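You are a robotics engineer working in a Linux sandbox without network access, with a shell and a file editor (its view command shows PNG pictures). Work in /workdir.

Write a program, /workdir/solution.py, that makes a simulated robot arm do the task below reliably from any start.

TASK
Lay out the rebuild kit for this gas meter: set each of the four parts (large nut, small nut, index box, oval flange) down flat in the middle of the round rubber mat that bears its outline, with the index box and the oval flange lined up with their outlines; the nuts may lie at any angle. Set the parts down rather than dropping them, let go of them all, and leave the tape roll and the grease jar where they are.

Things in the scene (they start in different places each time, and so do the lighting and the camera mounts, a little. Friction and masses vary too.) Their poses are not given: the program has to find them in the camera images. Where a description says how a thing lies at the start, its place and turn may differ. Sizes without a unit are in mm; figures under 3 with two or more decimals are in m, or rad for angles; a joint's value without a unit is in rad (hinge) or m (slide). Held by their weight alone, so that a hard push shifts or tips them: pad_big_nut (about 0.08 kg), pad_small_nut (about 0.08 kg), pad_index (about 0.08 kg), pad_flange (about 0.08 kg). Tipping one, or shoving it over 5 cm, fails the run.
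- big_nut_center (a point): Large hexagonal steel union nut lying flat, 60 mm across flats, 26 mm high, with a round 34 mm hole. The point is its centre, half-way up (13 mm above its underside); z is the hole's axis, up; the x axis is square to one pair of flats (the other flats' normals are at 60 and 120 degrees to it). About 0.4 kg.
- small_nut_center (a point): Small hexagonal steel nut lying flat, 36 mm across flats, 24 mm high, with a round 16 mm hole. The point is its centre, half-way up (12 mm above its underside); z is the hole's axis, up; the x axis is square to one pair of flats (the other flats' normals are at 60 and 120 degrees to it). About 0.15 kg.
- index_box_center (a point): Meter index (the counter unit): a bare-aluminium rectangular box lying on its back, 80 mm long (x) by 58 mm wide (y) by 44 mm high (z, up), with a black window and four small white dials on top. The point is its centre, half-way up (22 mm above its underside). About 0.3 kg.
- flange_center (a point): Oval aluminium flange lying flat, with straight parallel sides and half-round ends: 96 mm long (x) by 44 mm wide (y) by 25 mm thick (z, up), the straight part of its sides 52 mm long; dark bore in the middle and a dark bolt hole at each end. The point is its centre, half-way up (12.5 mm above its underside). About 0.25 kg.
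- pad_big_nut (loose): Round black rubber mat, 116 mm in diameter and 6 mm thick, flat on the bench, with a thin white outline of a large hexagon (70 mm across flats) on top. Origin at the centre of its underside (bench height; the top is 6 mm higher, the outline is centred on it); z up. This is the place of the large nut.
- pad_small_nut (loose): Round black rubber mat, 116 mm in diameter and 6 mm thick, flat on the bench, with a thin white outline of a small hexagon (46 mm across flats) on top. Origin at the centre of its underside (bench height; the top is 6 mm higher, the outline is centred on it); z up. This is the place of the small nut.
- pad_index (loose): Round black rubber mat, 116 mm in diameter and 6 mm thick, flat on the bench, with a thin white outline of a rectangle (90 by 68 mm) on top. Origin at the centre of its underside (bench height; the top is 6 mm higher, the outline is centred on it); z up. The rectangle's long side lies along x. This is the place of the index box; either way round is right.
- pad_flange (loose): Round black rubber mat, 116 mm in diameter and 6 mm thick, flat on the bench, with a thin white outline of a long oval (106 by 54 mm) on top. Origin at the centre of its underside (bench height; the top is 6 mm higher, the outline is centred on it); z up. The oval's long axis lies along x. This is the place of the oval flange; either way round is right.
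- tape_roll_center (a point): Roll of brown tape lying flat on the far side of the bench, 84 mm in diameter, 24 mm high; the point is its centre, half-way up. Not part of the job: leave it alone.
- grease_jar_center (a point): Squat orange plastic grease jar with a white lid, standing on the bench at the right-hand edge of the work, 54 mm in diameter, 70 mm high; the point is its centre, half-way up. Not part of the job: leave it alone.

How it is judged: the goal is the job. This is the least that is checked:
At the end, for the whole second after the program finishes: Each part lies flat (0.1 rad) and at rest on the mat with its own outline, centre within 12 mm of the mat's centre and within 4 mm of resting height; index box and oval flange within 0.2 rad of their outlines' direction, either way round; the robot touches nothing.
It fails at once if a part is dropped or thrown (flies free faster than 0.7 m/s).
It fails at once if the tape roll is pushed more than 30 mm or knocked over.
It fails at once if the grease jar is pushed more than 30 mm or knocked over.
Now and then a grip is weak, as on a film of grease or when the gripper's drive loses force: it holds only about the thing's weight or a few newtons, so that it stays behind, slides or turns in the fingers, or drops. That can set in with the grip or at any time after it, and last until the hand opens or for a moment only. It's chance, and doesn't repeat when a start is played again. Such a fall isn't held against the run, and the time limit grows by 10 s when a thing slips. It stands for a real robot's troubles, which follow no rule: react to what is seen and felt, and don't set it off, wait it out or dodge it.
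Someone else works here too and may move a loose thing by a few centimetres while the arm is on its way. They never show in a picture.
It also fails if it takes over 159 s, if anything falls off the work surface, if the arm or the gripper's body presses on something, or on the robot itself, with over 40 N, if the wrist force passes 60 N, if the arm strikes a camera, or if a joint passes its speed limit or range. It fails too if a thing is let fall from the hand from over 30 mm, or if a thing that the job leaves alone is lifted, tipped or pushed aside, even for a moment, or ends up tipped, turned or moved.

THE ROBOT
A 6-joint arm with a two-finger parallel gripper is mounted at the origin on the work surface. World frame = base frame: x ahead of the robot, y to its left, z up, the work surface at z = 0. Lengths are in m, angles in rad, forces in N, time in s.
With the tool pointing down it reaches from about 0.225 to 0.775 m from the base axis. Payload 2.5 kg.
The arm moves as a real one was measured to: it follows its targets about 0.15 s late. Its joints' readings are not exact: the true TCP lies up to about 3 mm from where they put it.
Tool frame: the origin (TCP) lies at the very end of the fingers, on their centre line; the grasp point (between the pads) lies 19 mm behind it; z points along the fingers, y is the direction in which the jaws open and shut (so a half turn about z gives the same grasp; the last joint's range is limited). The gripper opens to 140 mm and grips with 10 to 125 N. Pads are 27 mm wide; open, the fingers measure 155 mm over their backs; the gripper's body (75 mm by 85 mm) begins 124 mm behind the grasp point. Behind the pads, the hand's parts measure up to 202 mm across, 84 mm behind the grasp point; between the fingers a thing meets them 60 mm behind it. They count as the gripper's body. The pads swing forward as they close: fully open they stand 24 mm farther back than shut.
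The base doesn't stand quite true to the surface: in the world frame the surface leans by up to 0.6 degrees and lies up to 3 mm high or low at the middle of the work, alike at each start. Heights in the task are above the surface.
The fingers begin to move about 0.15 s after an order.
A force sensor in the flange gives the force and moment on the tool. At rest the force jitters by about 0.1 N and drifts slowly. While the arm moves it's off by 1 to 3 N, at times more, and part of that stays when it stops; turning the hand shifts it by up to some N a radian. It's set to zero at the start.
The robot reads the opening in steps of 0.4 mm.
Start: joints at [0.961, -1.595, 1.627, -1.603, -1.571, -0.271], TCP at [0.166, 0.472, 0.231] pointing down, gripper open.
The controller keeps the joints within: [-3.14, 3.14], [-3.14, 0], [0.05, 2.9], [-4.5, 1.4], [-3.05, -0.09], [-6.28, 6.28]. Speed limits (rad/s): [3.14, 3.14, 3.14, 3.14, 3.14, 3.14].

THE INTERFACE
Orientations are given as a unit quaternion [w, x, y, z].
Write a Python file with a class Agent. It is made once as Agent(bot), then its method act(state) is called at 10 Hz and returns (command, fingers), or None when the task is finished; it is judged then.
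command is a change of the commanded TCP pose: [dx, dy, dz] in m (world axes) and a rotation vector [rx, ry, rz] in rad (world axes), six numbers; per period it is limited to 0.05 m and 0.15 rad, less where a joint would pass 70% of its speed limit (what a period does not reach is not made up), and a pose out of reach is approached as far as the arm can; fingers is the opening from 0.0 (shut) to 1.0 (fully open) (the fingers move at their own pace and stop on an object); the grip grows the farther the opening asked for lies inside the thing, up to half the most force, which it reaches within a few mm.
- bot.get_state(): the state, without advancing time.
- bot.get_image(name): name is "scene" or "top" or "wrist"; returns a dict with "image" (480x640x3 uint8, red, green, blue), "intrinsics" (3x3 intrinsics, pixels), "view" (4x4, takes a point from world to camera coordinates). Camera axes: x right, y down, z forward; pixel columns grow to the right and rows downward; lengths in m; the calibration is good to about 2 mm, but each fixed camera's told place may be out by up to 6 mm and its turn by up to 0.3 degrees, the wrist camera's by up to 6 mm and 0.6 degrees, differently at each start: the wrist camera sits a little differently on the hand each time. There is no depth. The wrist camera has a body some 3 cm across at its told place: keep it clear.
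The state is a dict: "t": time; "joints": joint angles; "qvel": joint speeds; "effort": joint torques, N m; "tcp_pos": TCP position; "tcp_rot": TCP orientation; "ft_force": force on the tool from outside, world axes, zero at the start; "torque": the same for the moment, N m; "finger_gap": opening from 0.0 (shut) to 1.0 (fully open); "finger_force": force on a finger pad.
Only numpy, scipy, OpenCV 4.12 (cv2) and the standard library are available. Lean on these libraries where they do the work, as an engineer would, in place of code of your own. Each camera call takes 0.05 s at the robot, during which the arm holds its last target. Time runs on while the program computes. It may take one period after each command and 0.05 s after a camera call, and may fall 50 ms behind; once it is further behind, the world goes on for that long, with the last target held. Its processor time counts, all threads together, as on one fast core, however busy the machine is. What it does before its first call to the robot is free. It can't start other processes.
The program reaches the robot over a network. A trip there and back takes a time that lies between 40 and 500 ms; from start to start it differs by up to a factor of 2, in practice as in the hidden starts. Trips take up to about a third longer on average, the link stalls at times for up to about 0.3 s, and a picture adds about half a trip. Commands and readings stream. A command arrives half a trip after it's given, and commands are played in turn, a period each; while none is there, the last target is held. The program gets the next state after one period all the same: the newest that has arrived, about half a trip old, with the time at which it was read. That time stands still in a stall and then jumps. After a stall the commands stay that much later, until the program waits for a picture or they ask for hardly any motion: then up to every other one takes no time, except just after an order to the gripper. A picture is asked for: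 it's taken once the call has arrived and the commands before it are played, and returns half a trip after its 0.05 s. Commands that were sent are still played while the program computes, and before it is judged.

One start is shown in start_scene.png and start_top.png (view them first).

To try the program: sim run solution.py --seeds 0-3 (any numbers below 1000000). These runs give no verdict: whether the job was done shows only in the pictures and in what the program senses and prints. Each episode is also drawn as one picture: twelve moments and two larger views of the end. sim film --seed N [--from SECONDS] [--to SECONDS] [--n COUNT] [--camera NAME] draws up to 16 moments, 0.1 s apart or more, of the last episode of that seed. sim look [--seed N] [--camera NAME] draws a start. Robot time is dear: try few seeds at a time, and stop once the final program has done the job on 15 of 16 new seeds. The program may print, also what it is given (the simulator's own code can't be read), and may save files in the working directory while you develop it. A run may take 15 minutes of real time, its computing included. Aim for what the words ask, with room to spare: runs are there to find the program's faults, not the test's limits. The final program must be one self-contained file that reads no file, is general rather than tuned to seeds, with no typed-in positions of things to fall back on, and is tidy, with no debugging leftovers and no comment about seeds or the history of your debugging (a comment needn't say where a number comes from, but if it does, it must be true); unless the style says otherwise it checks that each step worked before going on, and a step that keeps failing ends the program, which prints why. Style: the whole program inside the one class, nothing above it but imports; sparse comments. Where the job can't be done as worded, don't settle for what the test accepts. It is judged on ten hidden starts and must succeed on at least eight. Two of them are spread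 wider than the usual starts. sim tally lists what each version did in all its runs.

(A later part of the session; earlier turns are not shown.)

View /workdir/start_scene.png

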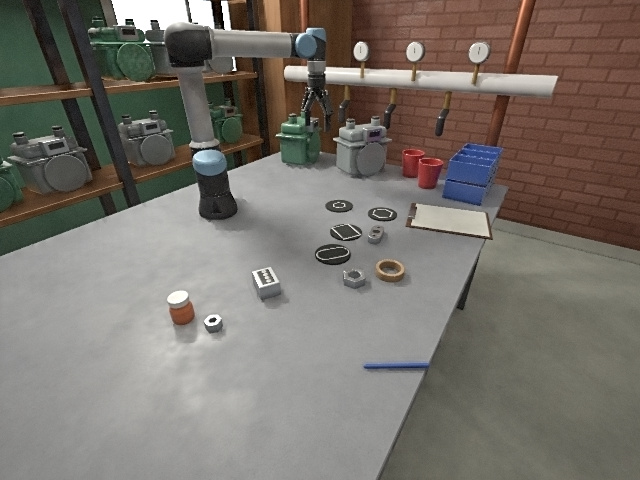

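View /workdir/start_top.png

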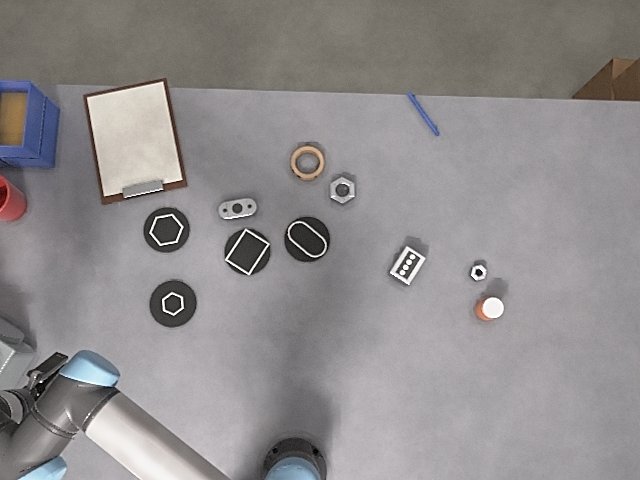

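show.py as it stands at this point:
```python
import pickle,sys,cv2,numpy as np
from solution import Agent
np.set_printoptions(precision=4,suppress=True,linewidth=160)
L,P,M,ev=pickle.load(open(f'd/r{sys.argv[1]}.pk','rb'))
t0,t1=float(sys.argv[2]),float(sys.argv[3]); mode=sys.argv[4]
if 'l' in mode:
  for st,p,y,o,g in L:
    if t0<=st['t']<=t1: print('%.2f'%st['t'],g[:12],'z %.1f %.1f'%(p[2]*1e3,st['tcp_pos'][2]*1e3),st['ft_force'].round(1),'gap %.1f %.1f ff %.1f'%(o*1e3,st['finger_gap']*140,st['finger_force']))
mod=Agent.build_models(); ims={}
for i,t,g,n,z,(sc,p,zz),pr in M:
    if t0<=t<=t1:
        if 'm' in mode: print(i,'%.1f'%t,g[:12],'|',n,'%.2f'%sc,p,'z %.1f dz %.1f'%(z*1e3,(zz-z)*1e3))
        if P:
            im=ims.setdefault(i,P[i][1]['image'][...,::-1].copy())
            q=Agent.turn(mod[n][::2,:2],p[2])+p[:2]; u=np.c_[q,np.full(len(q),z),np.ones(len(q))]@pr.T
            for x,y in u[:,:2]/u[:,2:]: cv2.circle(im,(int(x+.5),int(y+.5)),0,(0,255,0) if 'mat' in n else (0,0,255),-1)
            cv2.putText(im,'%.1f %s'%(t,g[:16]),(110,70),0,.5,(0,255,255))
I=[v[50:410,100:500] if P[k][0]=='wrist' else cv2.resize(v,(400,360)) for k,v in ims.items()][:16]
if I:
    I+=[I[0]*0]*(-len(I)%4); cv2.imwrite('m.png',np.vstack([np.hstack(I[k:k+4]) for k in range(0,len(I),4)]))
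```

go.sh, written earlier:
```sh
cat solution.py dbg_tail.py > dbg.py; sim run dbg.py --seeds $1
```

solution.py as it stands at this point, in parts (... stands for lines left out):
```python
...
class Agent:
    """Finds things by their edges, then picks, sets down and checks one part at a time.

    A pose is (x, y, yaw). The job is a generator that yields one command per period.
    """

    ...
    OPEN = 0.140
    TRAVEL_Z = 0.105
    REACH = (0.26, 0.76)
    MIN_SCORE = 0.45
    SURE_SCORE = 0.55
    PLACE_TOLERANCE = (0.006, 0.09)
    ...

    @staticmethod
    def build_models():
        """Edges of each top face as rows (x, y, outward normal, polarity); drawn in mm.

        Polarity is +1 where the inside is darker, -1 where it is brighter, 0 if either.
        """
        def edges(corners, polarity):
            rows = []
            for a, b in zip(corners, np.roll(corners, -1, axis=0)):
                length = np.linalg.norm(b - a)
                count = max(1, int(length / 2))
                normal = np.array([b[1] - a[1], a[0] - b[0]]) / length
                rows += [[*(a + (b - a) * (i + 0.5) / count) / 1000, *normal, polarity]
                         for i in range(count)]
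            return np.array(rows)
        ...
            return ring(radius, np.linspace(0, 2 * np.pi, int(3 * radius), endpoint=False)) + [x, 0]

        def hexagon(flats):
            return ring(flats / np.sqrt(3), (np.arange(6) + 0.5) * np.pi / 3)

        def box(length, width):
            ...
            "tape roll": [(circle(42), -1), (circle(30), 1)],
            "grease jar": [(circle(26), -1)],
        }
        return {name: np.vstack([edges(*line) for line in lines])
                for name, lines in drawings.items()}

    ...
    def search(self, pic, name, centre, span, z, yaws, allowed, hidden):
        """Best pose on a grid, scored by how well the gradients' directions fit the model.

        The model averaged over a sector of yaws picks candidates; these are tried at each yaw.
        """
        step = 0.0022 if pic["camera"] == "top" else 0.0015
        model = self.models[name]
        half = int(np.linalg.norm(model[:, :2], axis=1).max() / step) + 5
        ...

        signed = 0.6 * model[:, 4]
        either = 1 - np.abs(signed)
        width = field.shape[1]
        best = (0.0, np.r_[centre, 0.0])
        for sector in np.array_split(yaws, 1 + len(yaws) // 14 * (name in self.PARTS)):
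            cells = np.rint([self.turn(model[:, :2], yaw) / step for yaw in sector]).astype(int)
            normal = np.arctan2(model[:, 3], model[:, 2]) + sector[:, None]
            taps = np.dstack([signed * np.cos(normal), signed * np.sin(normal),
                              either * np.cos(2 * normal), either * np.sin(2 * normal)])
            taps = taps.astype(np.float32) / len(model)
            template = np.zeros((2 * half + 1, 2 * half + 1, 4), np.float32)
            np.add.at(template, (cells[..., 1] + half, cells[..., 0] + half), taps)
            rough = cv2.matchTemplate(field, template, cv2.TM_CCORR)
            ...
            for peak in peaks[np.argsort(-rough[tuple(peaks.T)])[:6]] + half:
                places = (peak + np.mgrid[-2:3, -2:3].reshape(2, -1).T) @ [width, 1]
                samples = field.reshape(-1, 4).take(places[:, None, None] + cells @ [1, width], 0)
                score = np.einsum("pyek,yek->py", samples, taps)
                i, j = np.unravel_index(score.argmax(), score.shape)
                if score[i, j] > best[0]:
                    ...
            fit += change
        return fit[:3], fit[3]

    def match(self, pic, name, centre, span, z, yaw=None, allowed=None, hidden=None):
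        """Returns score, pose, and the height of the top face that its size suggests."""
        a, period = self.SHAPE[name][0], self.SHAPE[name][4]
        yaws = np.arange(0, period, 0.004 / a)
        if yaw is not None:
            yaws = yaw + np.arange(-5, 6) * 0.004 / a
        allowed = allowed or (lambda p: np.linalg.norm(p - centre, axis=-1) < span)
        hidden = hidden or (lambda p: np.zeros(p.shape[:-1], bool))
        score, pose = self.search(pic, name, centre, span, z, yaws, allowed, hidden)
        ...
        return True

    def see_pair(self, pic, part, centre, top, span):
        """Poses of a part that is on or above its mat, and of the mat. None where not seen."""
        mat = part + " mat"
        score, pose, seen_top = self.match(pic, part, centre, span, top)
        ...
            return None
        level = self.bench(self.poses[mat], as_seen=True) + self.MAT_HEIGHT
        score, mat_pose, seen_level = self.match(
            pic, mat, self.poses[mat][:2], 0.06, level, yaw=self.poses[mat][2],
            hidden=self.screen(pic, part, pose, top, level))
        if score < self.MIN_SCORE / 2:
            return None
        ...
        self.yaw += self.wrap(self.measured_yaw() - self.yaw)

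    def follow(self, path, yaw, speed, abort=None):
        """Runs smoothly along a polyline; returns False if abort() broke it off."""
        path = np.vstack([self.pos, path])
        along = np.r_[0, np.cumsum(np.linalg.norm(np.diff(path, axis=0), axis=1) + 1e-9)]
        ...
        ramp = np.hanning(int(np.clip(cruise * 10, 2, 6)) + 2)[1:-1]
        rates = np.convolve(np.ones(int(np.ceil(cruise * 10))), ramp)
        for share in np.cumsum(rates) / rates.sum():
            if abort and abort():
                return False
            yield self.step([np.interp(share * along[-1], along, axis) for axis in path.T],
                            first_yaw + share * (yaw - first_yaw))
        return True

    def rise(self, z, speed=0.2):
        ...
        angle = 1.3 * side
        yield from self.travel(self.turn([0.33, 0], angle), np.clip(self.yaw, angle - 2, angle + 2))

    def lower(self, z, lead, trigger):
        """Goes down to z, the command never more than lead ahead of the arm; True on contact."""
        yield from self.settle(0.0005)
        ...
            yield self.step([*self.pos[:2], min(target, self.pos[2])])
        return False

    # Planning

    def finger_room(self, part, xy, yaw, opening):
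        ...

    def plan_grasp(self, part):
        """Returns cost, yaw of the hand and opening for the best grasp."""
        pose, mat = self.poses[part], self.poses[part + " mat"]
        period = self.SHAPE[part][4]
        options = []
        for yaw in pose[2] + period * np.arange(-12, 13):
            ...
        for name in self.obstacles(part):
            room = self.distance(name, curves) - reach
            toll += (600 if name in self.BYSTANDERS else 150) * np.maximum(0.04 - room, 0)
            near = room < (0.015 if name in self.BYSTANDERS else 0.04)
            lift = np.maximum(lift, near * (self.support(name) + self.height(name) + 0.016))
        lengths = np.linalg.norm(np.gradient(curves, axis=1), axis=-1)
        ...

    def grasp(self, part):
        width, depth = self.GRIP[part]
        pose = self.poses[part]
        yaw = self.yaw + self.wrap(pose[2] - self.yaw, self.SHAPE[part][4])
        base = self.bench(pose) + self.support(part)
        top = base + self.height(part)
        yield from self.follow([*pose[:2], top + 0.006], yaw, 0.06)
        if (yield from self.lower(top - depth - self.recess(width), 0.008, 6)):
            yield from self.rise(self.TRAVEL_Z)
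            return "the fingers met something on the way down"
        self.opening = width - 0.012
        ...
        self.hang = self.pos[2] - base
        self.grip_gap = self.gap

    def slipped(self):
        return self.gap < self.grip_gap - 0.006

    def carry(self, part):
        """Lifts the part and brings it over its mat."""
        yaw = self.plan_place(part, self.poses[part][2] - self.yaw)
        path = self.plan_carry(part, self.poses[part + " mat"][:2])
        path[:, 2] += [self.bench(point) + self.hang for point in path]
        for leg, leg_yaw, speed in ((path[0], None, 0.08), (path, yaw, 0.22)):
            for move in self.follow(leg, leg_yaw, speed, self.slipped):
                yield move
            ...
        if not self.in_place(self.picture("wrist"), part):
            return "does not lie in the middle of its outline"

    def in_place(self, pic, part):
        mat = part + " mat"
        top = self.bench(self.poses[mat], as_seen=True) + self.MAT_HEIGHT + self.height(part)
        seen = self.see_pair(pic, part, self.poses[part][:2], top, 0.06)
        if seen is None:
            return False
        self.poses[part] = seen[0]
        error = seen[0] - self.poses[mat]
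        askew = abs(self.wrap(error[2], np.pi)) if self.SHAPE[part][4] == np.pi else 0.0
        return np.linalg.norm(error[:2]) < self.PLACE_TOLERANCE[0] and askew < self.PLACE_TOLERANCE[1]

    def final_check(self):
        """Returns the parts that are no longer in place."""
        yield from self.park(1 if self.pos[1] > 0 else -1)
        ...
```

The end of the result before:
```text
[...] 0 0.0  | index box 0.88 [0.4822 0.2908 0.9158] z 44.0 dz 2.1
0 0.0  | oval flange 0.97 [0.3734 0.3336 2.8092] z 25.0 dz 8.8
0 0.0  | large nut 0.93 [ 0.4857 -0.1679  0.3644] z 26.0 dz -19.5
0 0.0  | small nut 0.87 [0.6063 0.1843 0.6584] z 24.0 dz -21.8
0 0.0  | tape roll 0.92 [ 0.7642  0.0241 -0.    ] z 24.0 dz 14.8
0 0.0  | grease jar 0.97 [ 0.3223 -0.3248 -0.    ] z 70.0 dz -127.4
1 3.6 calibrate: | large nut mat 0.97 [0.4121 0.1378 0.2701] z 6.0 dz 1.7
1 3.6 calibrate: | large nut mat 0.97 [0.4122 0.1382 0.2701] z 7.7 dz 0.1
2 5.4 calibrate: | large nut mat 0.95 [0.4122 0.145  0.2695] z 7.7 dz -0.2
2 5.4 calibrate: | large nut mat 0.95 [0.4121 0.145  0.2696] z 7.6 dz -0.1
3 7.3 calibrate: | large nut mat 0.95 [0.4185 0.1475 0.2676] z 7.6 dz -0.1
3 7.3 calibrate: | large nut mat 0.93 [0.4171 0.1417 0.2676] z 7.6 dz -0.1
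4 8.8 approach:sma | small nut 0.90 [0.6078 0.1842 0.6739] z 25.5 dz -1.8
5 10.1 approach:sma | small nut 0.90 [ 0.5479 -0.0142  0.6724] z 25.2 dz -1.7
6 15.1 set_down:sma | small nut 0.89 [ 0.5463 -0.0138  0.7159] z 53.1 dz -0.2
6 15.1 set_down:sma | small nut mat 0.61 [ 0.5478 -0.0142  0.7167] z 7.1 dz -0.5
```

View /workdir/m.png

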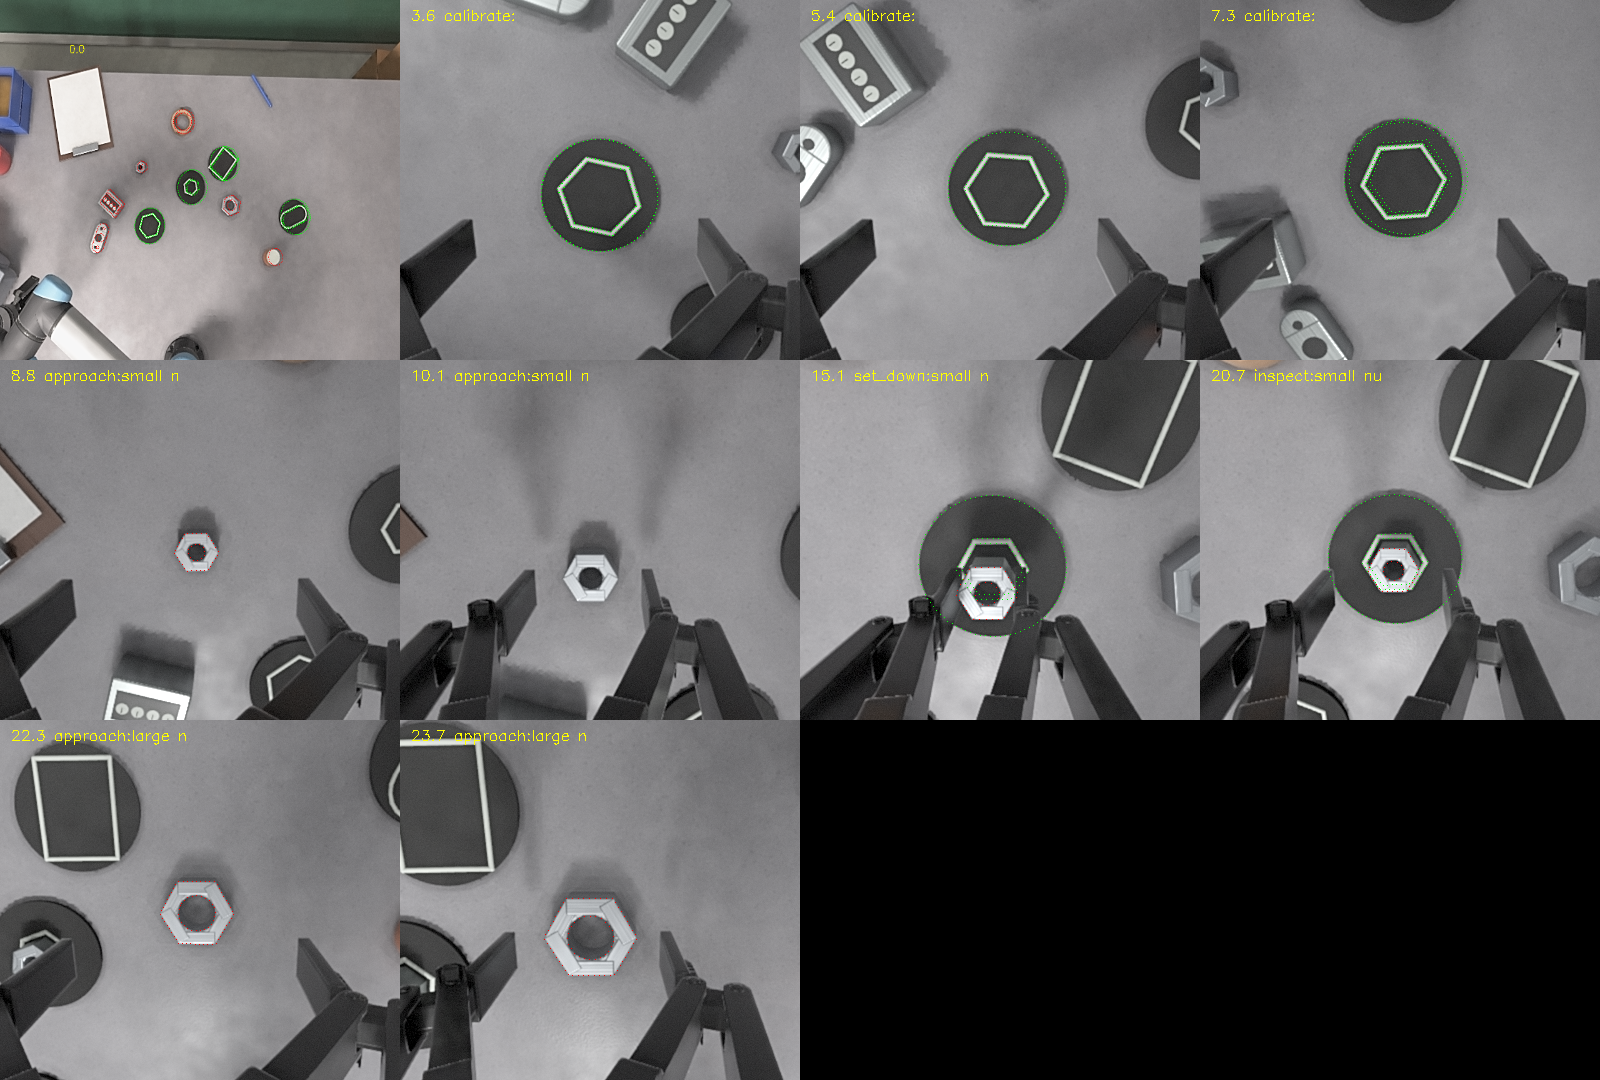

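```bash
cd /workdir; python3 - <<'E'
s=open('solution.py').read()
def rep(a,b):
    global s
    assert s.count(a)==1,(a,s.count(a)); s=s.replace(a,b)
def block(a,b,new):
    global s
    i=s.index(a); j=s.index(b,i); s=s[:i]+new+s[j:]
rep("(np.arange(6) + 0.5) * np.pi / 3","np.arange(6) * np.pi / 3")
rep('''    A pose is (x, y, yaw). The job''','''    A pose is (x, y, yaw); parts are gripped across their y axis.
    The job''')
rep("(x, y, outward normal, polarity); drawn in mm.","(x, y, outward normal, polarity, is_marking); drawn in mm.")
rep("def edges(corners, polarity):","def edges(corners, polarity, is_marking):")
rep("*normal, polarity]","*normal, polarity, is_marking]")
rep("[edges(*line) for line in lines]","[edges(*line, i > 0) for i, line in enumerate(lines)]")
rep("        width = field.shape[1]\n","""        groups = (model[:, 5:] == np.unique(model[:, 5])).astype(np.float32)
        groups /= groups.sum(axis=0)
        width = field.shape[1]
""")
rep("            taps = taps.astype(np.float32) / len(model)\n","            taps = taps.astype(np.float32) * groups.sum(axis=1)[:, None]\n")
rep('''np.einsum("pyek,yek->py", samples, taps)''','''np.einsum("pyek,yek->pye", samples, taps) @ (groups > 0)
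                score = np.maximum(score, 0).prod(axis=-1) ** (1 / groups.shape[1])''')
rep("these are tried at each yaw.\n","these are tried at each yaw.\n        Rim and markings must both fit, or an empty outline would pass for its part.\n")
rep("z, yaw=None, allowed","z, allowed")
rep("""        if yaw is not None:
            yaws = yaw + np.arange(-5, 6) * 0.004 / a
""","")
rep("""level, yaw=self.poses[mat][2],
            hidden=""","""level,
            hidden=""")
rep("    MIN_SCORE = 0.45","    MIN_SCORE = 0.5")
block("    def lower(","    # Planning",'''    def lower(self, z, lead, trigger, abort=None):
        """Goes down to z, the command never more than lead ahead of the arm; True on contact."""
        yield from self.settle(0.0005)
        rest_force = self.state["ft_force"][2]
        deadline = self.state["t"] + 2 + (self.pos[2] - z) / lead
        presses = 0
        while self.state["t"] < deadline and not (abort and abort()):
            now = self.state["tcp_pos"][2]
            presses = presses + 1 if self.state["ft_force"][2] - rest_force > trigger else 0
            if presses > 1:
                return True
            if presses:
                yield self.step([*self.pos[:2], now])
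            elif now > z + 0.0005:
                target = max(z, now - lead, self.pos[2] - lead / 2)
                yield self.step([*self.pos[:2], min(target, self.pos[2])])
            else:
                break
        return False

''')
rep("""        pose, mat = self.poses[part], self.poses[part + " mat"]
""","""        pose = self.poses[part]
""")
rep("(0.015 if name in self.BYSTANDERS","(0.01 if name in self.BYSTANDERS")
rep("""        if (yield from self.lower(top - depth - self.recess(width), 0.008, 6)):
""","""        z = top - depth - self.recess(width)
        if (yield from self.lower(z + 0.004, 0.007, 6)) or (yield from self.lower(z, 0.0015, 4)):
""")
block("    def slipped(","    def carry(",'''    def slipped(self):
        return self.gap < self.grip_gap - 0.004 and self.state["finger_force"] < 1

    def lost(self, part):
        self.poses[part][:2] = self.state["tcp_pos"][:2]
        return "slipped out of the fingers"

''')
block("        for leg, leg_yaw","    def in_place(",'''        for leg, leg_yaw, speed in ((path[0], None, 0.08), (path, yaw, 0.2)):
            yield from self.follow(leg, leg_yaw, speed, self.slipped)
            if self.slipped():
                return self.lost(part)
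        yield from self.settle()

    def set_down(self, part):
        """Lines the held part up with its outline, lowers it until it bears, and lets go."""
        sunk = self.GRIP[part][1]
        for _ in range(4):
            if self.slipped():
                return self.lost(part)
            top = self.pos[2] - self.hang + self.height(part) + self.plane[3]
            seen = self.see_pair(self.picture("wrist"), part, self.pos[:2], top, 0.03)
            if seen is None:
                yield from self.wait(0.2)
                continue
            pose, seen_top, seen_level = seen
            sunk = np.clip(top - seen_top, 0, self.GRIP[part][1])
            mat = self.poses[part + " mat"]
            turn = -self.askew(part, pose)
            xy = mat[:2] - self.turn(pose[:2] - self.pos[:2], turn)
            shift = np.linalg.norm(xy - self.pos[:2])
            z = self.pos[2]
            if shift < 0.02:
                self.add_height_sample(mat, seen_level - self.MAT_HEIGHT, 0.001)
                z = self.bench(xy) + self.MAT_HEIGHT + self.hang + sunk + 0.014
            lined_up = shift < 0.003 and abs(turn) < 0.04 and self.pos[2] < z + 0.015
            yield from self.follow([*xy, z], self.yaw + turn, 0.08, self.slipped)
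            if lined_up:
                break
            yield from self.settle()
        rest = self.bench(self.pos) + self.MAT_HEIGHT + self.hang
        if not (yield from self.lower(rest + sunk + 0.004, 0.002, 4, self.slipped)):
            yield from self.lower(rest - 0.007, 0.001, 2.5, self.slipped)
        if self.slipped():
            return self.lost(part)
        self.poses[part][:2] = self.pos[:2]
        self.opening = self.GRIP[part][0] + 0.02
        yield from self.wait(0.7)

    def inspect(self, part):
        yield from self.rise(self.pos[2] + 0.05)
        yield from self.settle(0.003)
        verdict = self.in_place(self.picture("wrist"), part)
        if verdict is None:
            yield from self.find([part + " mat", part])
            return "not seen on its mat"
        if not verdict:
            return "does not lie in the middle of its outline"

    def askew(self, part, pose):
        if self.SHAPE[part][4] < np.pi:
            return 0.0
        return self.wrap(pose[2] - self.poses[part + " mat"][2], np.pi)

''')
block("    def in_place(","    def final_check(",'''    def in_place(self, pic, part):
        """Whether a part lies as it should; None if it or its mat is not seen."""
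        mat = part + " mat"
        top = self.bench(self.poses[mat], as_seen=True) + self.MAT_HEIGHT + self.height(part)
        seen = self.see_pair(pic, part, self.poses[part][:2], top, 0.06)
        if seen is None:
            return None
        pose = self.poses[part] = seen[0]
        return (np.linalg.norm(pose[:2] - self.poses[mat][:2]) < self.PLACE_TOLERANCE[0]
                and abs(self.askew(part, pose)) < self.PLACE_TOLERANCE[1])

''')
rep('''polyline; returns False if abort() broke it off."""''','''polyline, unless abort() breaks it off."""''')
rep("""            if abort and abort():
                return False
""","""            if abort and abort():
                return
""")
rep("""(yaw - first_yaw))
        return True
""","""(yaw - first_yaw))
""")
rep('''"""Poses of a part that is on or above its mat, and of the mat. None where not seen."""''','''"""Finds a part on or above its mat and updates the mat's pose.

        Returns the part's pose and the heights that the two sizes suggest, or None.
        """''')
open('solution.py','w').write(s)
E
OMP_NUM_THREADS=1 python3 off.py | head -36; sh go.sh 1-3
```

```text
1 [] [0.82 0.93 0.96 0.96 0.88 0.97 0.93 0.9  0.92 0.97] 2.7
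2 [] [0.84 0.85 0.96 0.95 0.88 0.94 0.96 0.88 0.91 0.97] 2.88
3 [] [0.81 0.91 0.94 0.96 0.82 0.96 0.8  0.9  0.88 0.94] 2.63
4 [] [0.81 0.91 0.95 0.93 0.87 0.97 0.92 0.81 0.89 0.96] 2.82
5 [] [0.83 0.87 0.92 0.95 0.86 0.97 0.88 0.81 0.92 0.92] 2.37
6 [] [0.83 0.91 0.96 0.97 0.85 0.97 0.94 0.92 0.88 0.97] 2.22
7 [] [0.83 0.91 0.96 0.95 0.88 0.97 0.94 0.9  0.89 0.96] 3.21
8 [] [0.82 0.9  0.92 0.96 0.84 0.96 0.92 0.91 0.91 0.95] 2.42
10 [] [0.84 0.94 0.96 0.93 0.88 0.96 0.93 0.91 0.92 0.93] 2.2
11 [] [0.83 0.88 0.93 0.94 0.83 0.96 0.87 0.88 0.88 0.97] 2.27
12 [] [0.8  0.84 0.96 0.97 0.85 0.93 0.9  0.89 0.9  0.88] 2.3
13 [] [0.8  0.9  0.95 0.96 0.87 0.95 0.95 0.9  0.9  0.92] 2.26
14 [] [0.82 0.93 0.97 0.95 0.86 0.97 0.92 0.89 0.89 0.94] 2.84
15 [] [0.81 0.92 0.96 0.93 0.87 0.95 0.94 0.93 0.88 0.97] 2.23
16 [] [0.84 0.93 0.93 0.96 0.87 0.97 0.95 0.92 0.88 0.91] 2.01
17 [] [0.86 0.94 0.93 0.94 0.86 0.97 0.9  0.93 0.91 0.9 ] 1.95
18 [] [0.82 0.92 0.96 0.92 0.88 0.95 0.94 0.79 0.88 0.91] 2.14
19 [] [0.82 0.93 0.96 0.88 0.9  0.97 0.95 0.85 0.92 0.97] 2.25
20 [] [0.81 0.93 0.97 0.95 0.91 0.96 0.9  0.92 0.87 0.81] 2.52
21 [] [0.8  0.92 0.94 0.93 0.89 0.96 0.89 0.88 0.9  0.92] 2.36
22 [] [0.8  0.93 0.94 0.96 0.88 0.95 0.92 0.82 0.86 0.92] 2.12
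23 [] [0.8  0.89 0.94 0.96 0.89 0.97 0.95 0.93 0.91 0.97] 2.5
24 [] [0.82 0.88 0.95 0.95 0.87 0.98 0.94 0.94 0.91 0.95] 2.37
25 [] [0.8  0.89 0.93 0.94 0.89 0.97 0.94 0.94 0.93 0.94] 2.57
26 [] [0.81 0.93 0.9  0.93 0.86 0.96 0.89 0.89 0.9  0.92] 2.18
27 [] [0.82 0.92 0.92 0.96 0.89 0.97 0.93 0.85 0.89 0.96] 2.62
28 [] [0.83 0.92 0.93 0.96 0.87 0.96 0.94 0.91 0.92 0.95] 2.56
29 [] [0.79 0.89 0.92 0.91 0.86 0.97 0.95 0.92 0.92 0.93] 2.06
30 [] [0.79 0.88 0.94 0.92 0.91 0.97 0.92 0.9  0.9  0.97] 1.85
31 [] [0.84 0.92 0.95 0.96 0.91 0.96 0.94 0.93 0.89 0.94] 2.18
32 [] [0.83 0.9  0.95 0.94 0.89 0.97 0.94 0.91 0.91 0.97] 3.17
33 [] [0.83 0.92 0.96 0.95 0.9  0.97 0.93 0.93 0.91 0.94] 2.67
34 [] [0.8  0.87 0.96 0.96 0.88 0.97 0.93 0.91 0.92 0.96] 2.06
35 [] [0.79 0.83 0.95 0.94 0.9  0.98 0.93 0.87 0.89 0.9 ] 2.37
36 [] [0.78 0.89 0.95 0.96 0.87 0.96 0.93 0.9  0.89 0.97] 2.24
37 [] [0.83 0.91 0.96 0.94 0.89 0.97 0.95 0.89 0.92 0.96] 2.1
seed 1: ran (81.17 s, 1.72 s of it while the program computed)
  peaks (forces smoothed over 0.04 s; joint_speed as a share of its limit): {'wrist_N': 18.1, 'joint_speed': 0.52}
  printed:
    id 30748
      21.6 small nut wrist True 0.2 mm 
      37.6 large nut wrist True 0.9 mm 
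      56.9 oval flange wrist True 0.6 mm -0.009
      76.4 index box wrist True 0.1 mm -0.006
      79.5 index box top True 0.3 mm 0.008
      79.5 oval flange top True 1.0 mm -0.012
      79.5 large nut top True 2.0 mm 
      79.5 small nut top True 2.2 mm 
    All four parts lie on their mats.
    plane [ 0.0001 -0.0033  0.0045  0.0002] {'top': array([ 0.0007, -0.0085]), 'wrist': array([ 0.0036, -0.0048])}
seed 2: ran (84.18 s, 2.55 s of it while the program computed)
  peaks (forces smoothed over 0.04 s; joint_speed as a share of its limit): {'wrist_N': 14.41, 'joint_speed': 0.49}; upsets: ['big_nut was moved 19 mm at 8.9 s']
  printed:
    id 66596
      15.9 carry:large nut slipped out of the fingers
    large nut: slipped out of the fingers
      30.6 large nut wrist True 0.7 mm 
      47.0 small nut wrist True 0.3 mm 
      62.8 oval flange wrist True 1.0 mm 0.013
      79.9 index box wrist True 0.7 mm -0.000
      82.4 index box top True 1.8 mm 0.006
      82.4 oval flange top True 1.0 mm 0.010
      82.4 large nut top True 1.5 mm 
      82.4 small nut top True 1.8 mm 
    All four parts lie on their mats.
    plane [-0.0008  0.0058  0.0068 -0.0012] {'top': array([-0.0058, -0.0048]), 'wrist': array([0.005 , 0.0012])}
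seed 3: ran (78.8 s, 2.45 s of it while the program computed)
  peaks (forces smoothed over 0.04 s; joint_speed as a share of its limit): {'wrist_N': 22.85, 'joint_speed': 0.38}; upsets: ['big_nut was moved 25 mm at 27.4 s']
  printed:
    id 76410
      26.2 index box wrist True 0.7 mm 0.002
      41.7 large nut wrist True 0.5 mm 
      58.2 small nut wrist True 0.6 mm 
      74.5 oval flange wrist True 0.8 mm -0.010
      77.1 index box top True 0.5 mm 0.021
      77.1 oval flange top True 0.2 mm -0.018
      77.1 large nut top True 2.9 mm 
      77.1 small nut top True 1.6 mm 
    All four parts lie on their mats.
    plane [ 0.0008 -0.0051  0.0061  0.0011] {'top': array([-0.0004,  0.002 ]), 'wrist': array([ 0.001 , -0.0011])}
seed 1 drawn, picture: /workdir/pics/film_6_1.png
seed 2 drawn, picture: /workdir/pics/film_6_2.png
seed 3 drawn, picture: /workdir/pics/film_6_3.png
3 run
```

View /workdir/pics/film_6_2.png

```bash
cd /workdir; python3 show.py 66596 11.5 17 l; for i in 30748 76410 66596; do python3 show.py $i 2 90 m | grep -v final | cut -c1-140| sed 's/\[.*\]//' ; done; python3 show.py 66596 28 82 x
cat > touch.py <<'E'
import pickle,sys,numpy as np
for f in sys.argv[1:]:
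    L,P,M,ev=pickle.load(open(f'd/r{f}.pk','rb')); print(f)
    for i in range(1,len(L)):
        if L[i][4][:5]=='carry' and L[i-1][4][:5]=='grasp': zg=L[i-1][1][2]; pg=L[i-1][1][:2]; gap=L[i-1][0]['finger_gap']*140
        if L[i][4][:8]=='set_down' and L[i][3]>L[i-1][3]:
            F=[l[0]['ft_force'][2] for l in L[i-12:i+5]]
            print('  ',L[i][4][9:],'gap %.1f'%gap,pg.round(2),L[i][1][:2].round(2),'dz-6 %.1f'%((L[i][1][2]-zg)*1e3-6),'F %.1f'%(max(F)-np.median(F[:6])))
E
python3 touch.py 30748 76410 66596
```

View /workdir/m.png

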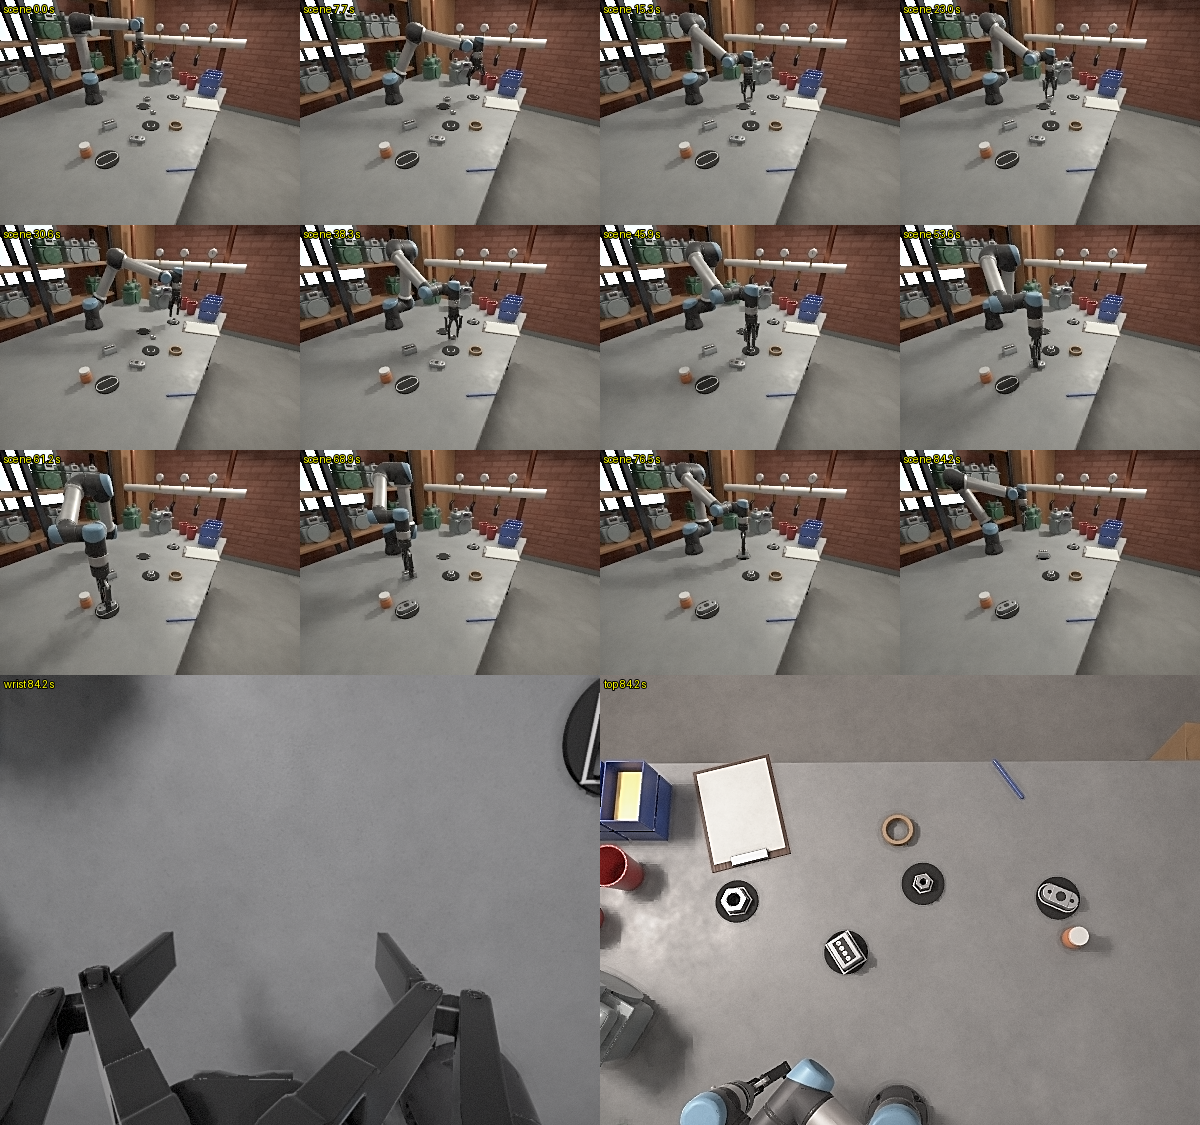

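```text
11.58 grasp:large  z 32.4 38.3 [-3.2 -1.1  0. ] gap 86.0 96.1 ff 0.0
11.68 grasp:large  z 32.4 37.2 [-3.5 -1.7  0.1] gap 86.0 87.1 ff 0.0
11.78 grasp:large  z 32.4 35.0 [-2.6 -1.3  0.9] gap 86.0 86.0 ff 0.0
11.88 grasp:large  z 32.4 33.2 [-3.  -1.4  0.2] gap 86.0 86.0 ff 0.0
11.98 grasp:large  z 28.9 32.6 [-3.1 -1.   0.7] gap 86.0 86.0 ff 0.0
12.08 grasp:large  z 25.4 32.4 [-2.9 -1.3  0.7] gap 86.0 86.0 ff 0.0
12.18 grasp:large  z 25.0 32.0 [-2.5 -0.8  0.8] gap 86.0 86.0 ff 0.0
12.28 grasp:large  z 22.8 29.8 [-3.1 -1.5  0.8] gap 86.0 86.0 ff 0.0
12.38 grasp:large  z 19.9 26.9 [-3.5 -1.1  0.4] gap 86.0 86.0 ff 0.0
12.48 grasp:large  z 18.3 25.3 [-3.2 -1.7 -0.1] gap 86.0 86.0 ff 0.0
12.58 grasp:large  z 16.4 23.4 [-3.5 -1.7 -0.3] gap 86.0 86.0 ff 0.0
12.68 grasp:large  z 14.0 21.0 [-3.8 -1.4  1. ] gap 86.0 86.0 ff 0.0
12.78 grasp:large  z 12.0 19.0 [-3.2 -0.5  0.2] gap 86.0 86.0 ff 0.0
12.88 grasp:large  z 10.2 17.1 [-3.5 -0.6  0.4] gap 86.0 86.0 ff 0.0
12.98 grasp:large  z 10.2 14.9 [-3.3 -1.5 -0.2] gap 86.0 86.0 ff 0.0
13.08 grasp:large  z 10.2 12.8 [-2.9 -1.2 -0.3] gap 86.0 86.0 ff 0.0
13.18 grasp:large  z 10.2 11.1 [-3.7 -1.4 -0.3] gap 86.0 86.0 ff 0.0
13.28 grasp:large  z 10.2 10.4 [-3.5 -1.   0.2] gap 86.0 86.0 ff 0.0
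13.37 grasp:large  z 9.5 10.3 [-3.8 -1.1  0.3] gap 86.0 86.0 ff 0.0
13.48 grasp:large  z 8.7 10.2 [-3.9 -1.5  0.6] gap 86.0 86.0 ff 0.0
13.58 grasp:large  z 8.7 10.2 [-3.9 -1.6  0.3] gap 86.0 86.0 ff 0.0
13.68 grasp:large  z 8.2 9.7 [-3.1 -1.   0.2] gap 86.0 86.0 ff 0.0
13.78 grasp:large  z 7.6 9.1 [-2.7 -0.8 -0. ] gap 86.0 86.0 ff 0.0
13.88 grasp:large  z 7.3 8.8 [-2.8 -1.  -0.2] gap 86.0 86.0 ff 0.0
13.97 grasp:large  z 6.9 8.4 [-2.9 -1.   0. ] gap 86.0 86.0 ff 0.0
14.08 grasp:large  z 6.4 7.9 [-3.1 -0.9 -0.4] gap 86.0 86.0 ff 0.0
14.18 grasp:large  z 6.2 7.5 [-2.7 -1.  -0.2] gap 86.0 86.0 ff 0.0
14.28 grasp:large  z 6.2 7.1 [-3.  -1.  -0.6] gap 86.0 86.0 ff 0.0
14.38 grasp:large  z 6.2 6.6 [-3.  -0.8  0.1] gap 48.0 86.0 ff 0.0
14.48 grasp:large  z 6.2 6.4 [-3.1 -0.8  0. ] gap 48.0 86.0 ff 0.0
14.58 grasp:large  z 6.2 6.3 [-3.  -0.6 -0.2] gap 48.0 86.0 ff 0.0
14.68 grasp:large  z 6.2 6.2 [-2.7 -0.8 -0.2] gap 48.0 78.2 ff 0.0
14.78 grasp:large  z 6.2 6.7 [-0.4  1.7  2.8] gap 48.0 57.2 ff 63.3
14.88 grasp:large  z 6.2 6.7 [-3.5 -0.2  7. ] gap 48.0 57.2 ff 64.0
14.98 grasp:large  z 6.2 6.7 [-3.7 -0.5  7. ] gap 48.0 57.2 ff 64.0
15.08 grasp:large  z 6.2 6.7 [-3.9 -0.5  6.8] gap 48.0 57.2 ff 64.0
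15.18 carry:large  z 8.0 6.7 [-3.5 -0.4  6.7] gap 48.0 57.2 ff 64.0
15.28 carry:large  z 13.5 6.7 [-3.4 -0.1  4. ] gap 48.0 57.6 ff 57.1
15.38 carry:large  z 20.7 6.7 [-2.9  0.1  1.2] gap 48.0 57.6 ff 53.4
15.47 carry:large  z 28.0 7.4 [-4.  -0.7 -1.9] gap 48.0 57.6 ff 52.3
15.57 carry:large  z 33.4 11.1 [-4.3 -0.5 -2.9] gap 48.0 57.6 ff 48.0
15.68 carry:large  z 35.2 17.6 [-2.7 -1.2 -2.4] gap 48.0 57.6 ff 41.1
15.78 carry:large  z 35.2 23.8 [-3.3 -0.8 -2.7] gap 48.0 56.4 ff 43.4
15.88 approach:lar z 39.6 30.4 [-3.  -0.3  0.6] gap 48.0 47.8 ff 0.0
15.97 approach:lar z 52.7 33.5 [-3.1 -1.2  0.4] gap 48.0 47.8 ff 0.0
16.08 approach:lar z 70.1 35.2 [-3.8 -0.7 -0. ] gap 48.0 47.8 ff 0.0
16.18 approach:lar z 87.6 38.8 [-3.1 -0.8 -1.3] gap 48.0 47.8 ff 0.0
16.27 approach:lar z 100.6 47.3 [-3.3 -1.7 -1.2] gap 48.0 47.8 ff 0.0
16.38 approach:lar z 105.0 61.6 [-3.  -1.6 -0.4] gap 48.0 47.8 ff 0.0
16.48 approach:lar z 105.0 79.4 [-3.3 -2.3  0.5] gap 140.0 47.8 ff 0.0
16.57 approach:lar z 105.0 92.4 [-3.8 -1.5  0.7] gap 140.0 47.8 ff 0.0
16.68 approach:lar z 105.0 101.3 [-3.9 -1.3 -0.3] gap 140.0 47.8 ff 0.0
16.77 approach:lar z 104.1 103.9 [-3.9 -1.6 -0.4] gap 96.0 54.1 ff 0.0
1 3.2 calibrate: | large nut mat 0.96  z 6.0 dz 1.7
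1 3.2 calibrate: | large nut mat 0.96  z 7.6 dz 0.1
2 5.1 calibrate: | large nut mat 0.94  z 7.6 dz -0.1
2 5.1 calibrate: | large nut mat 0.94  z 7.6 dz -0.1
3 6.9 calibrate: | large nut mat 0.93  z 7.6 dz -0.0
3 6.9 calibrate: | large nut mat 0.93  z 7.6 dz -0.0
4 8.4 approach:sma | small nut 0.93  z 25.5 dz -1.8
5 9.8 approach:sma | small nut 0.94  z 25.2 dz -1.6
6 16.0 set_down:sma | small nut 0.90  z 53.1 dz -0.2
6 16.0 set_down:sma | small nut mat 0.56  z 7.1 dz -0.7
7 21.6 inspect:smal | small nut 0.89  z 30.7 dz 3.1
7 21.6 inspect:smal | small nut mat 0.52  z 6.7 dz 0.2
8 23.4 approach:lar | large nut 0.93  z 26.7 dz -2.8
9 24.8 approach:lar | large nut 0.93  z 26.1 dz -2.8
10 31.9 set_down:lar | large nut 0.95  z 56.5 dz -3.4
10 31.9 set_down:lar | large nut mat 0.48  z 7.5 dz 0.2
11 37.6 inspect:larg | large nut 0.96  z 33.5 dz 1.1
11 37.6 inspect:larg | large nut mat 0.53  z 7.5 dz 0.2
12 39.5 approach:ova | oval flange 0.97  z 27.6 dz -3.1
12 39.5 approach:ova | index box 0.87  z 45.8 dz -5.9
13 40.9 approach:ova | oval flange 0.97  z 27.3 dz -2.8
14 51.3 set_down:ova | oval flange 0.90  z 52.5 dz -0.8
14 51.3 set_down:ova | oval flange mat 0.50  z 5.5 dz -1.6
15 56.9 inspect:oval | oval flange 0.94  z 29.2 dz 5.7
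15 56.9 inspect:oval | oval flange mat 0.66  z 4.2 dz 0.1
16 60.6 approach:ind | index box 0.86  z 46.0 dz -5.7
17 61.7 approach:ind | index box 0.85  z 45.8 dz -4.5
18 70.3 set_down:ind | index box 0.85  z 79.1 dz -3.0
18 70.3 set_down:ind | index box mat 0.43  z 5.1 dz 0.4
19 76.4 inspect:inde | index box 0.90  z 49.3 dz -3.1
19 76.4 inspect:inde | index box mat 0.52  z 5.3 dz 0.4
1 3.5 calibrate: | oval flange mat 0.90  z 6.0 dz 5.4
1 3.5 calibrate: | oval flange mat 0.98  z 11.2 dz 0.2
2 5.4 calibrate: | oval flange mat 0.98  z 11.3 dz 0.0
2 5.4 calibrate: | oval flange mat 0.99  z 11.3 dz 0.0
3 7.3 calibrate: | oval flange mat 0.97  z 11.3 dz 0.7
3 7.3 calibrate: | oval flange mat 0.98  z 11.4 dz 0.5
4 8.5 approach:ind | index box 0.83  z 48.9 dz -4.0
5 9.6 approach:ind | index box 0.87  z 48.6 dz -1.1
6 20.2 set_down:ind | index box 0.78  z 79.0 dz -2.4
6 20.2 set_down:ind | index box mat 0.40  z 5.0 dz 1.4
7 20.9 set_down:ind | index box 0.75  z 66.7 dz -2.6
7 20.9 set_down:ind | index box mat 0.43  z 6.3 dz -0.1
8 26.2 inspect:inde | index box 0.84  z 50.3 dz -0.6
8 26.2 inspect:inde | index box mat 0.48  z 6.3 dz 0.1
9 28.4 approach:lar | large nut 0.89  z 28.1 dz -4.4
10 30.3 approach:lar | large nut 0.85  z 27.3 dz -2.7
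11 36.5 set_down:lar | large nut 0.79  z 57.5 dz -0.6
11 36.5 set_down:lar | large nut mat 0.49  z 8.5 dz -0.7
12 37.2 set_down:lar | large nut 0.84  z 48.9 dz 0.2
12 37.2 set_down:lar | large nut mat 0.50  z 8.4 dz -0.3
13 41.7 inspect:larg | large nut 0.95  z 34.3 dz 1.2
13 41.7 inspect:larg | large nut mat 0.55  z 8.3 dz 0.0
14 43.5 approach:sma | small nut 0.91  z 26.2 dz -3.2
15 44.9 approach:sma | small nut 0.93  z 25.9 dz -3.0
16 52.0 set_down:sma | small nut 0.86  z 53.7 dz -0.7
16 52.0 set_down:sma | small nut mat 0.60  z 7.7 dz -0.8
17 52.6 set_down:sma | small nut 0.84  z 46.2 dz -0.3
17 52.6 set_down:sma | small nut mat 0.58  z 7.5 dz -0.6
18 58.2 inspect:smal | small nut 0.86  z 31.4 dz 2.6
18 58.2 inspect:smal | small nut mat 0.54  z 7.4 dz -0.5
19 60.7 approach:ova | oval flange 0.91  z 28.3 dz -5.8
19 60.7 approach:ova | large nut 0.53  z 34.1 dz -4.3
20 62.2 approach:ova | oval flange 0.87  z 28.2 dz -4.6
21 69.2 set_down:ova | oval flange 0.80  z 58.2 dz -1.3
21 69.2 set_down:ova | oval flange mat 0.49  z 11.2 dz 0.3
22 74.5 inspect:oval | oval flange 0.92  z 36.2 dz 1.2
22 74.5 inspect:oval | oval flange mat 0.67  z 11.2 dz 0.6
1 3.9 calibrate: | large nut mat 0.98  z 6.0 dz 0.9
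1 3.9 calibrate: | large nut mat 0.99  z 6.8 dz 0.0
2 5.9 calibrate: | large nut mat 0.98  z 6.8 dz 0.7
2 5.9 calibrate: | large nut mat 0.98  z 7.1 dz 0.5
3 7.9 calibrate: | large nut mat 0.98  z 7.2 dz 0.5
3 7.9 calibrate: | large nut mat 0.98  z 7.3 dz 0.4
4 9.7 approach:lar | large nut 0.90  z 27.2 dz -3.0
5 11.2 approach:lar | large nut 0.83  z 26.5 dz -2.9
6 16.8 approach:lar | large nut 0.90  z 26.1 dz -3.2
7 18.4 approach:lar | large nut 0.85  z 25.7 dz -2.4
8 25.0 set_down:lar | large nut 0.76  z 56.3 dz -1.1
8 25.0 set_down:lar | large nut mat 0.49  z 7.3 dz -0.1
9 30.6 inspect:larg | large nut 0.93  z 33.3 dz 1.5
9 30.6 inspect:larg | large nut mat 0.57  z 7.3 dz 0.2
10 33.4 approach:sma | small nut 0.94  z 23.2 dz -2.4
11 34.9 approach:sma | small nut 0.86  z 22.6 dz -1.2
12 41.0 set_down:sma | small nut 0.70  z 49.5 dz 0.5
12 41.0 set_down:sma | small nut mat 0.58  z 3.5 dz 0.5
13 41.7 set_down:sma | small nut 0.73  z 41.9 dz 0.6
13 41.7 set_down:sma | small nut mat 0.56  z 3.9 dz 0.3
14 47.0 inspect:smal | small nut 0.80  z 28.0 dz 3.8
14 47.0 inspect:smal | small nut mat 0.56  z 4.0 dz -0.1
15 48.7 approach:ova | oval flange 0.97  z 21.8 dz -1.0
16 50.1 approach:ova | oval flange 0.90  z 21.7 dz -1.1
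17 56.5 set_down:ova | oval flange 0.89  z 48.0 dz -1.9
17 56.5 set_down:ova | oval flange mat 0.53  z 1.0 dz 0.7
18 57.4 set_down:ova | oval flange 0.90  z 42.3 dz -2.1
18 57.4 set_down:ova | oval flange mat 0.51  z 1.4 dz 0.3
19 62.8 inspect:oval | oval flange 0.93  z 26.5 dz 4.5
19 62.8 inspect:oval | oval flange mat 0.66  z 1.5 dz 0.3
20 65.1 approach:ind | index box 0.89  z 40.0 dz -1.7
21 66.4 approach:ind | index box 0.90  z 39.9 dz -3.1
22 74.1 set_down:ind | index box 0.83  z 78.2 dz -0.9
22 74.1 set_down:ind | index box mat 0.43  z 4.2 dz 0.6
23 79.9 inspect:inde | index box 0.89  z 48.4 dz -0.7
23 79.9 inspect:inde | index box mat 0.47  z 4.4 dz 0.8
30748
   small nut gap 32.7 [0.61 0.18] [ 0.55 -0.01] dz-6 -0.7 F 10.9
   large nut gap 56.8 [ 0.49 -0.17] [0.42 0.14] dz-6 2.7 F 17.9
   oval flange gap 40.8 [0.37 0.33] [ 0.46 -0.42] dz-6 -4.1 F 12.3
   index box gap 55.6 [0.48 0.29] [ 0.63 -0.14] dz-6 -2.1 F 12.2
76410
   index box gap 55.6 [0.37 0.38] [ 0.44 -0.45] dz-6 -4.2 F 8.8
   large nut gap 56.8 [ 0.65 -0.17] [0.49 0.01] dz-6 1.9 F 13.0
   small nut gap 32.7 [0.64 0.11] [ 0.38 -0.21] dz-6 -1.0 F 23.6
   oval flange gap 40.8 [0.42 0.14] [0.45 0.51] dz-6 3.5 F 7.7
66596
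   large nut gap 57.2 [0.4  0.26] [0.55 0.44] dz-6 1.8 F 10.0
   small nut gap 32.7 [0.53 0.08] [ 0.59 -0.07] dz-6 -0.4 F 11.9
   oval flange gap 40.8 [ 0.6  -0.23] [ 0.56 -0.42] dz-6 -0.1 F 9.4
   index box gap 55.6 [ 0.38 -0.22] [0.41 0.14] dz-6 2.8 F 16.0
```

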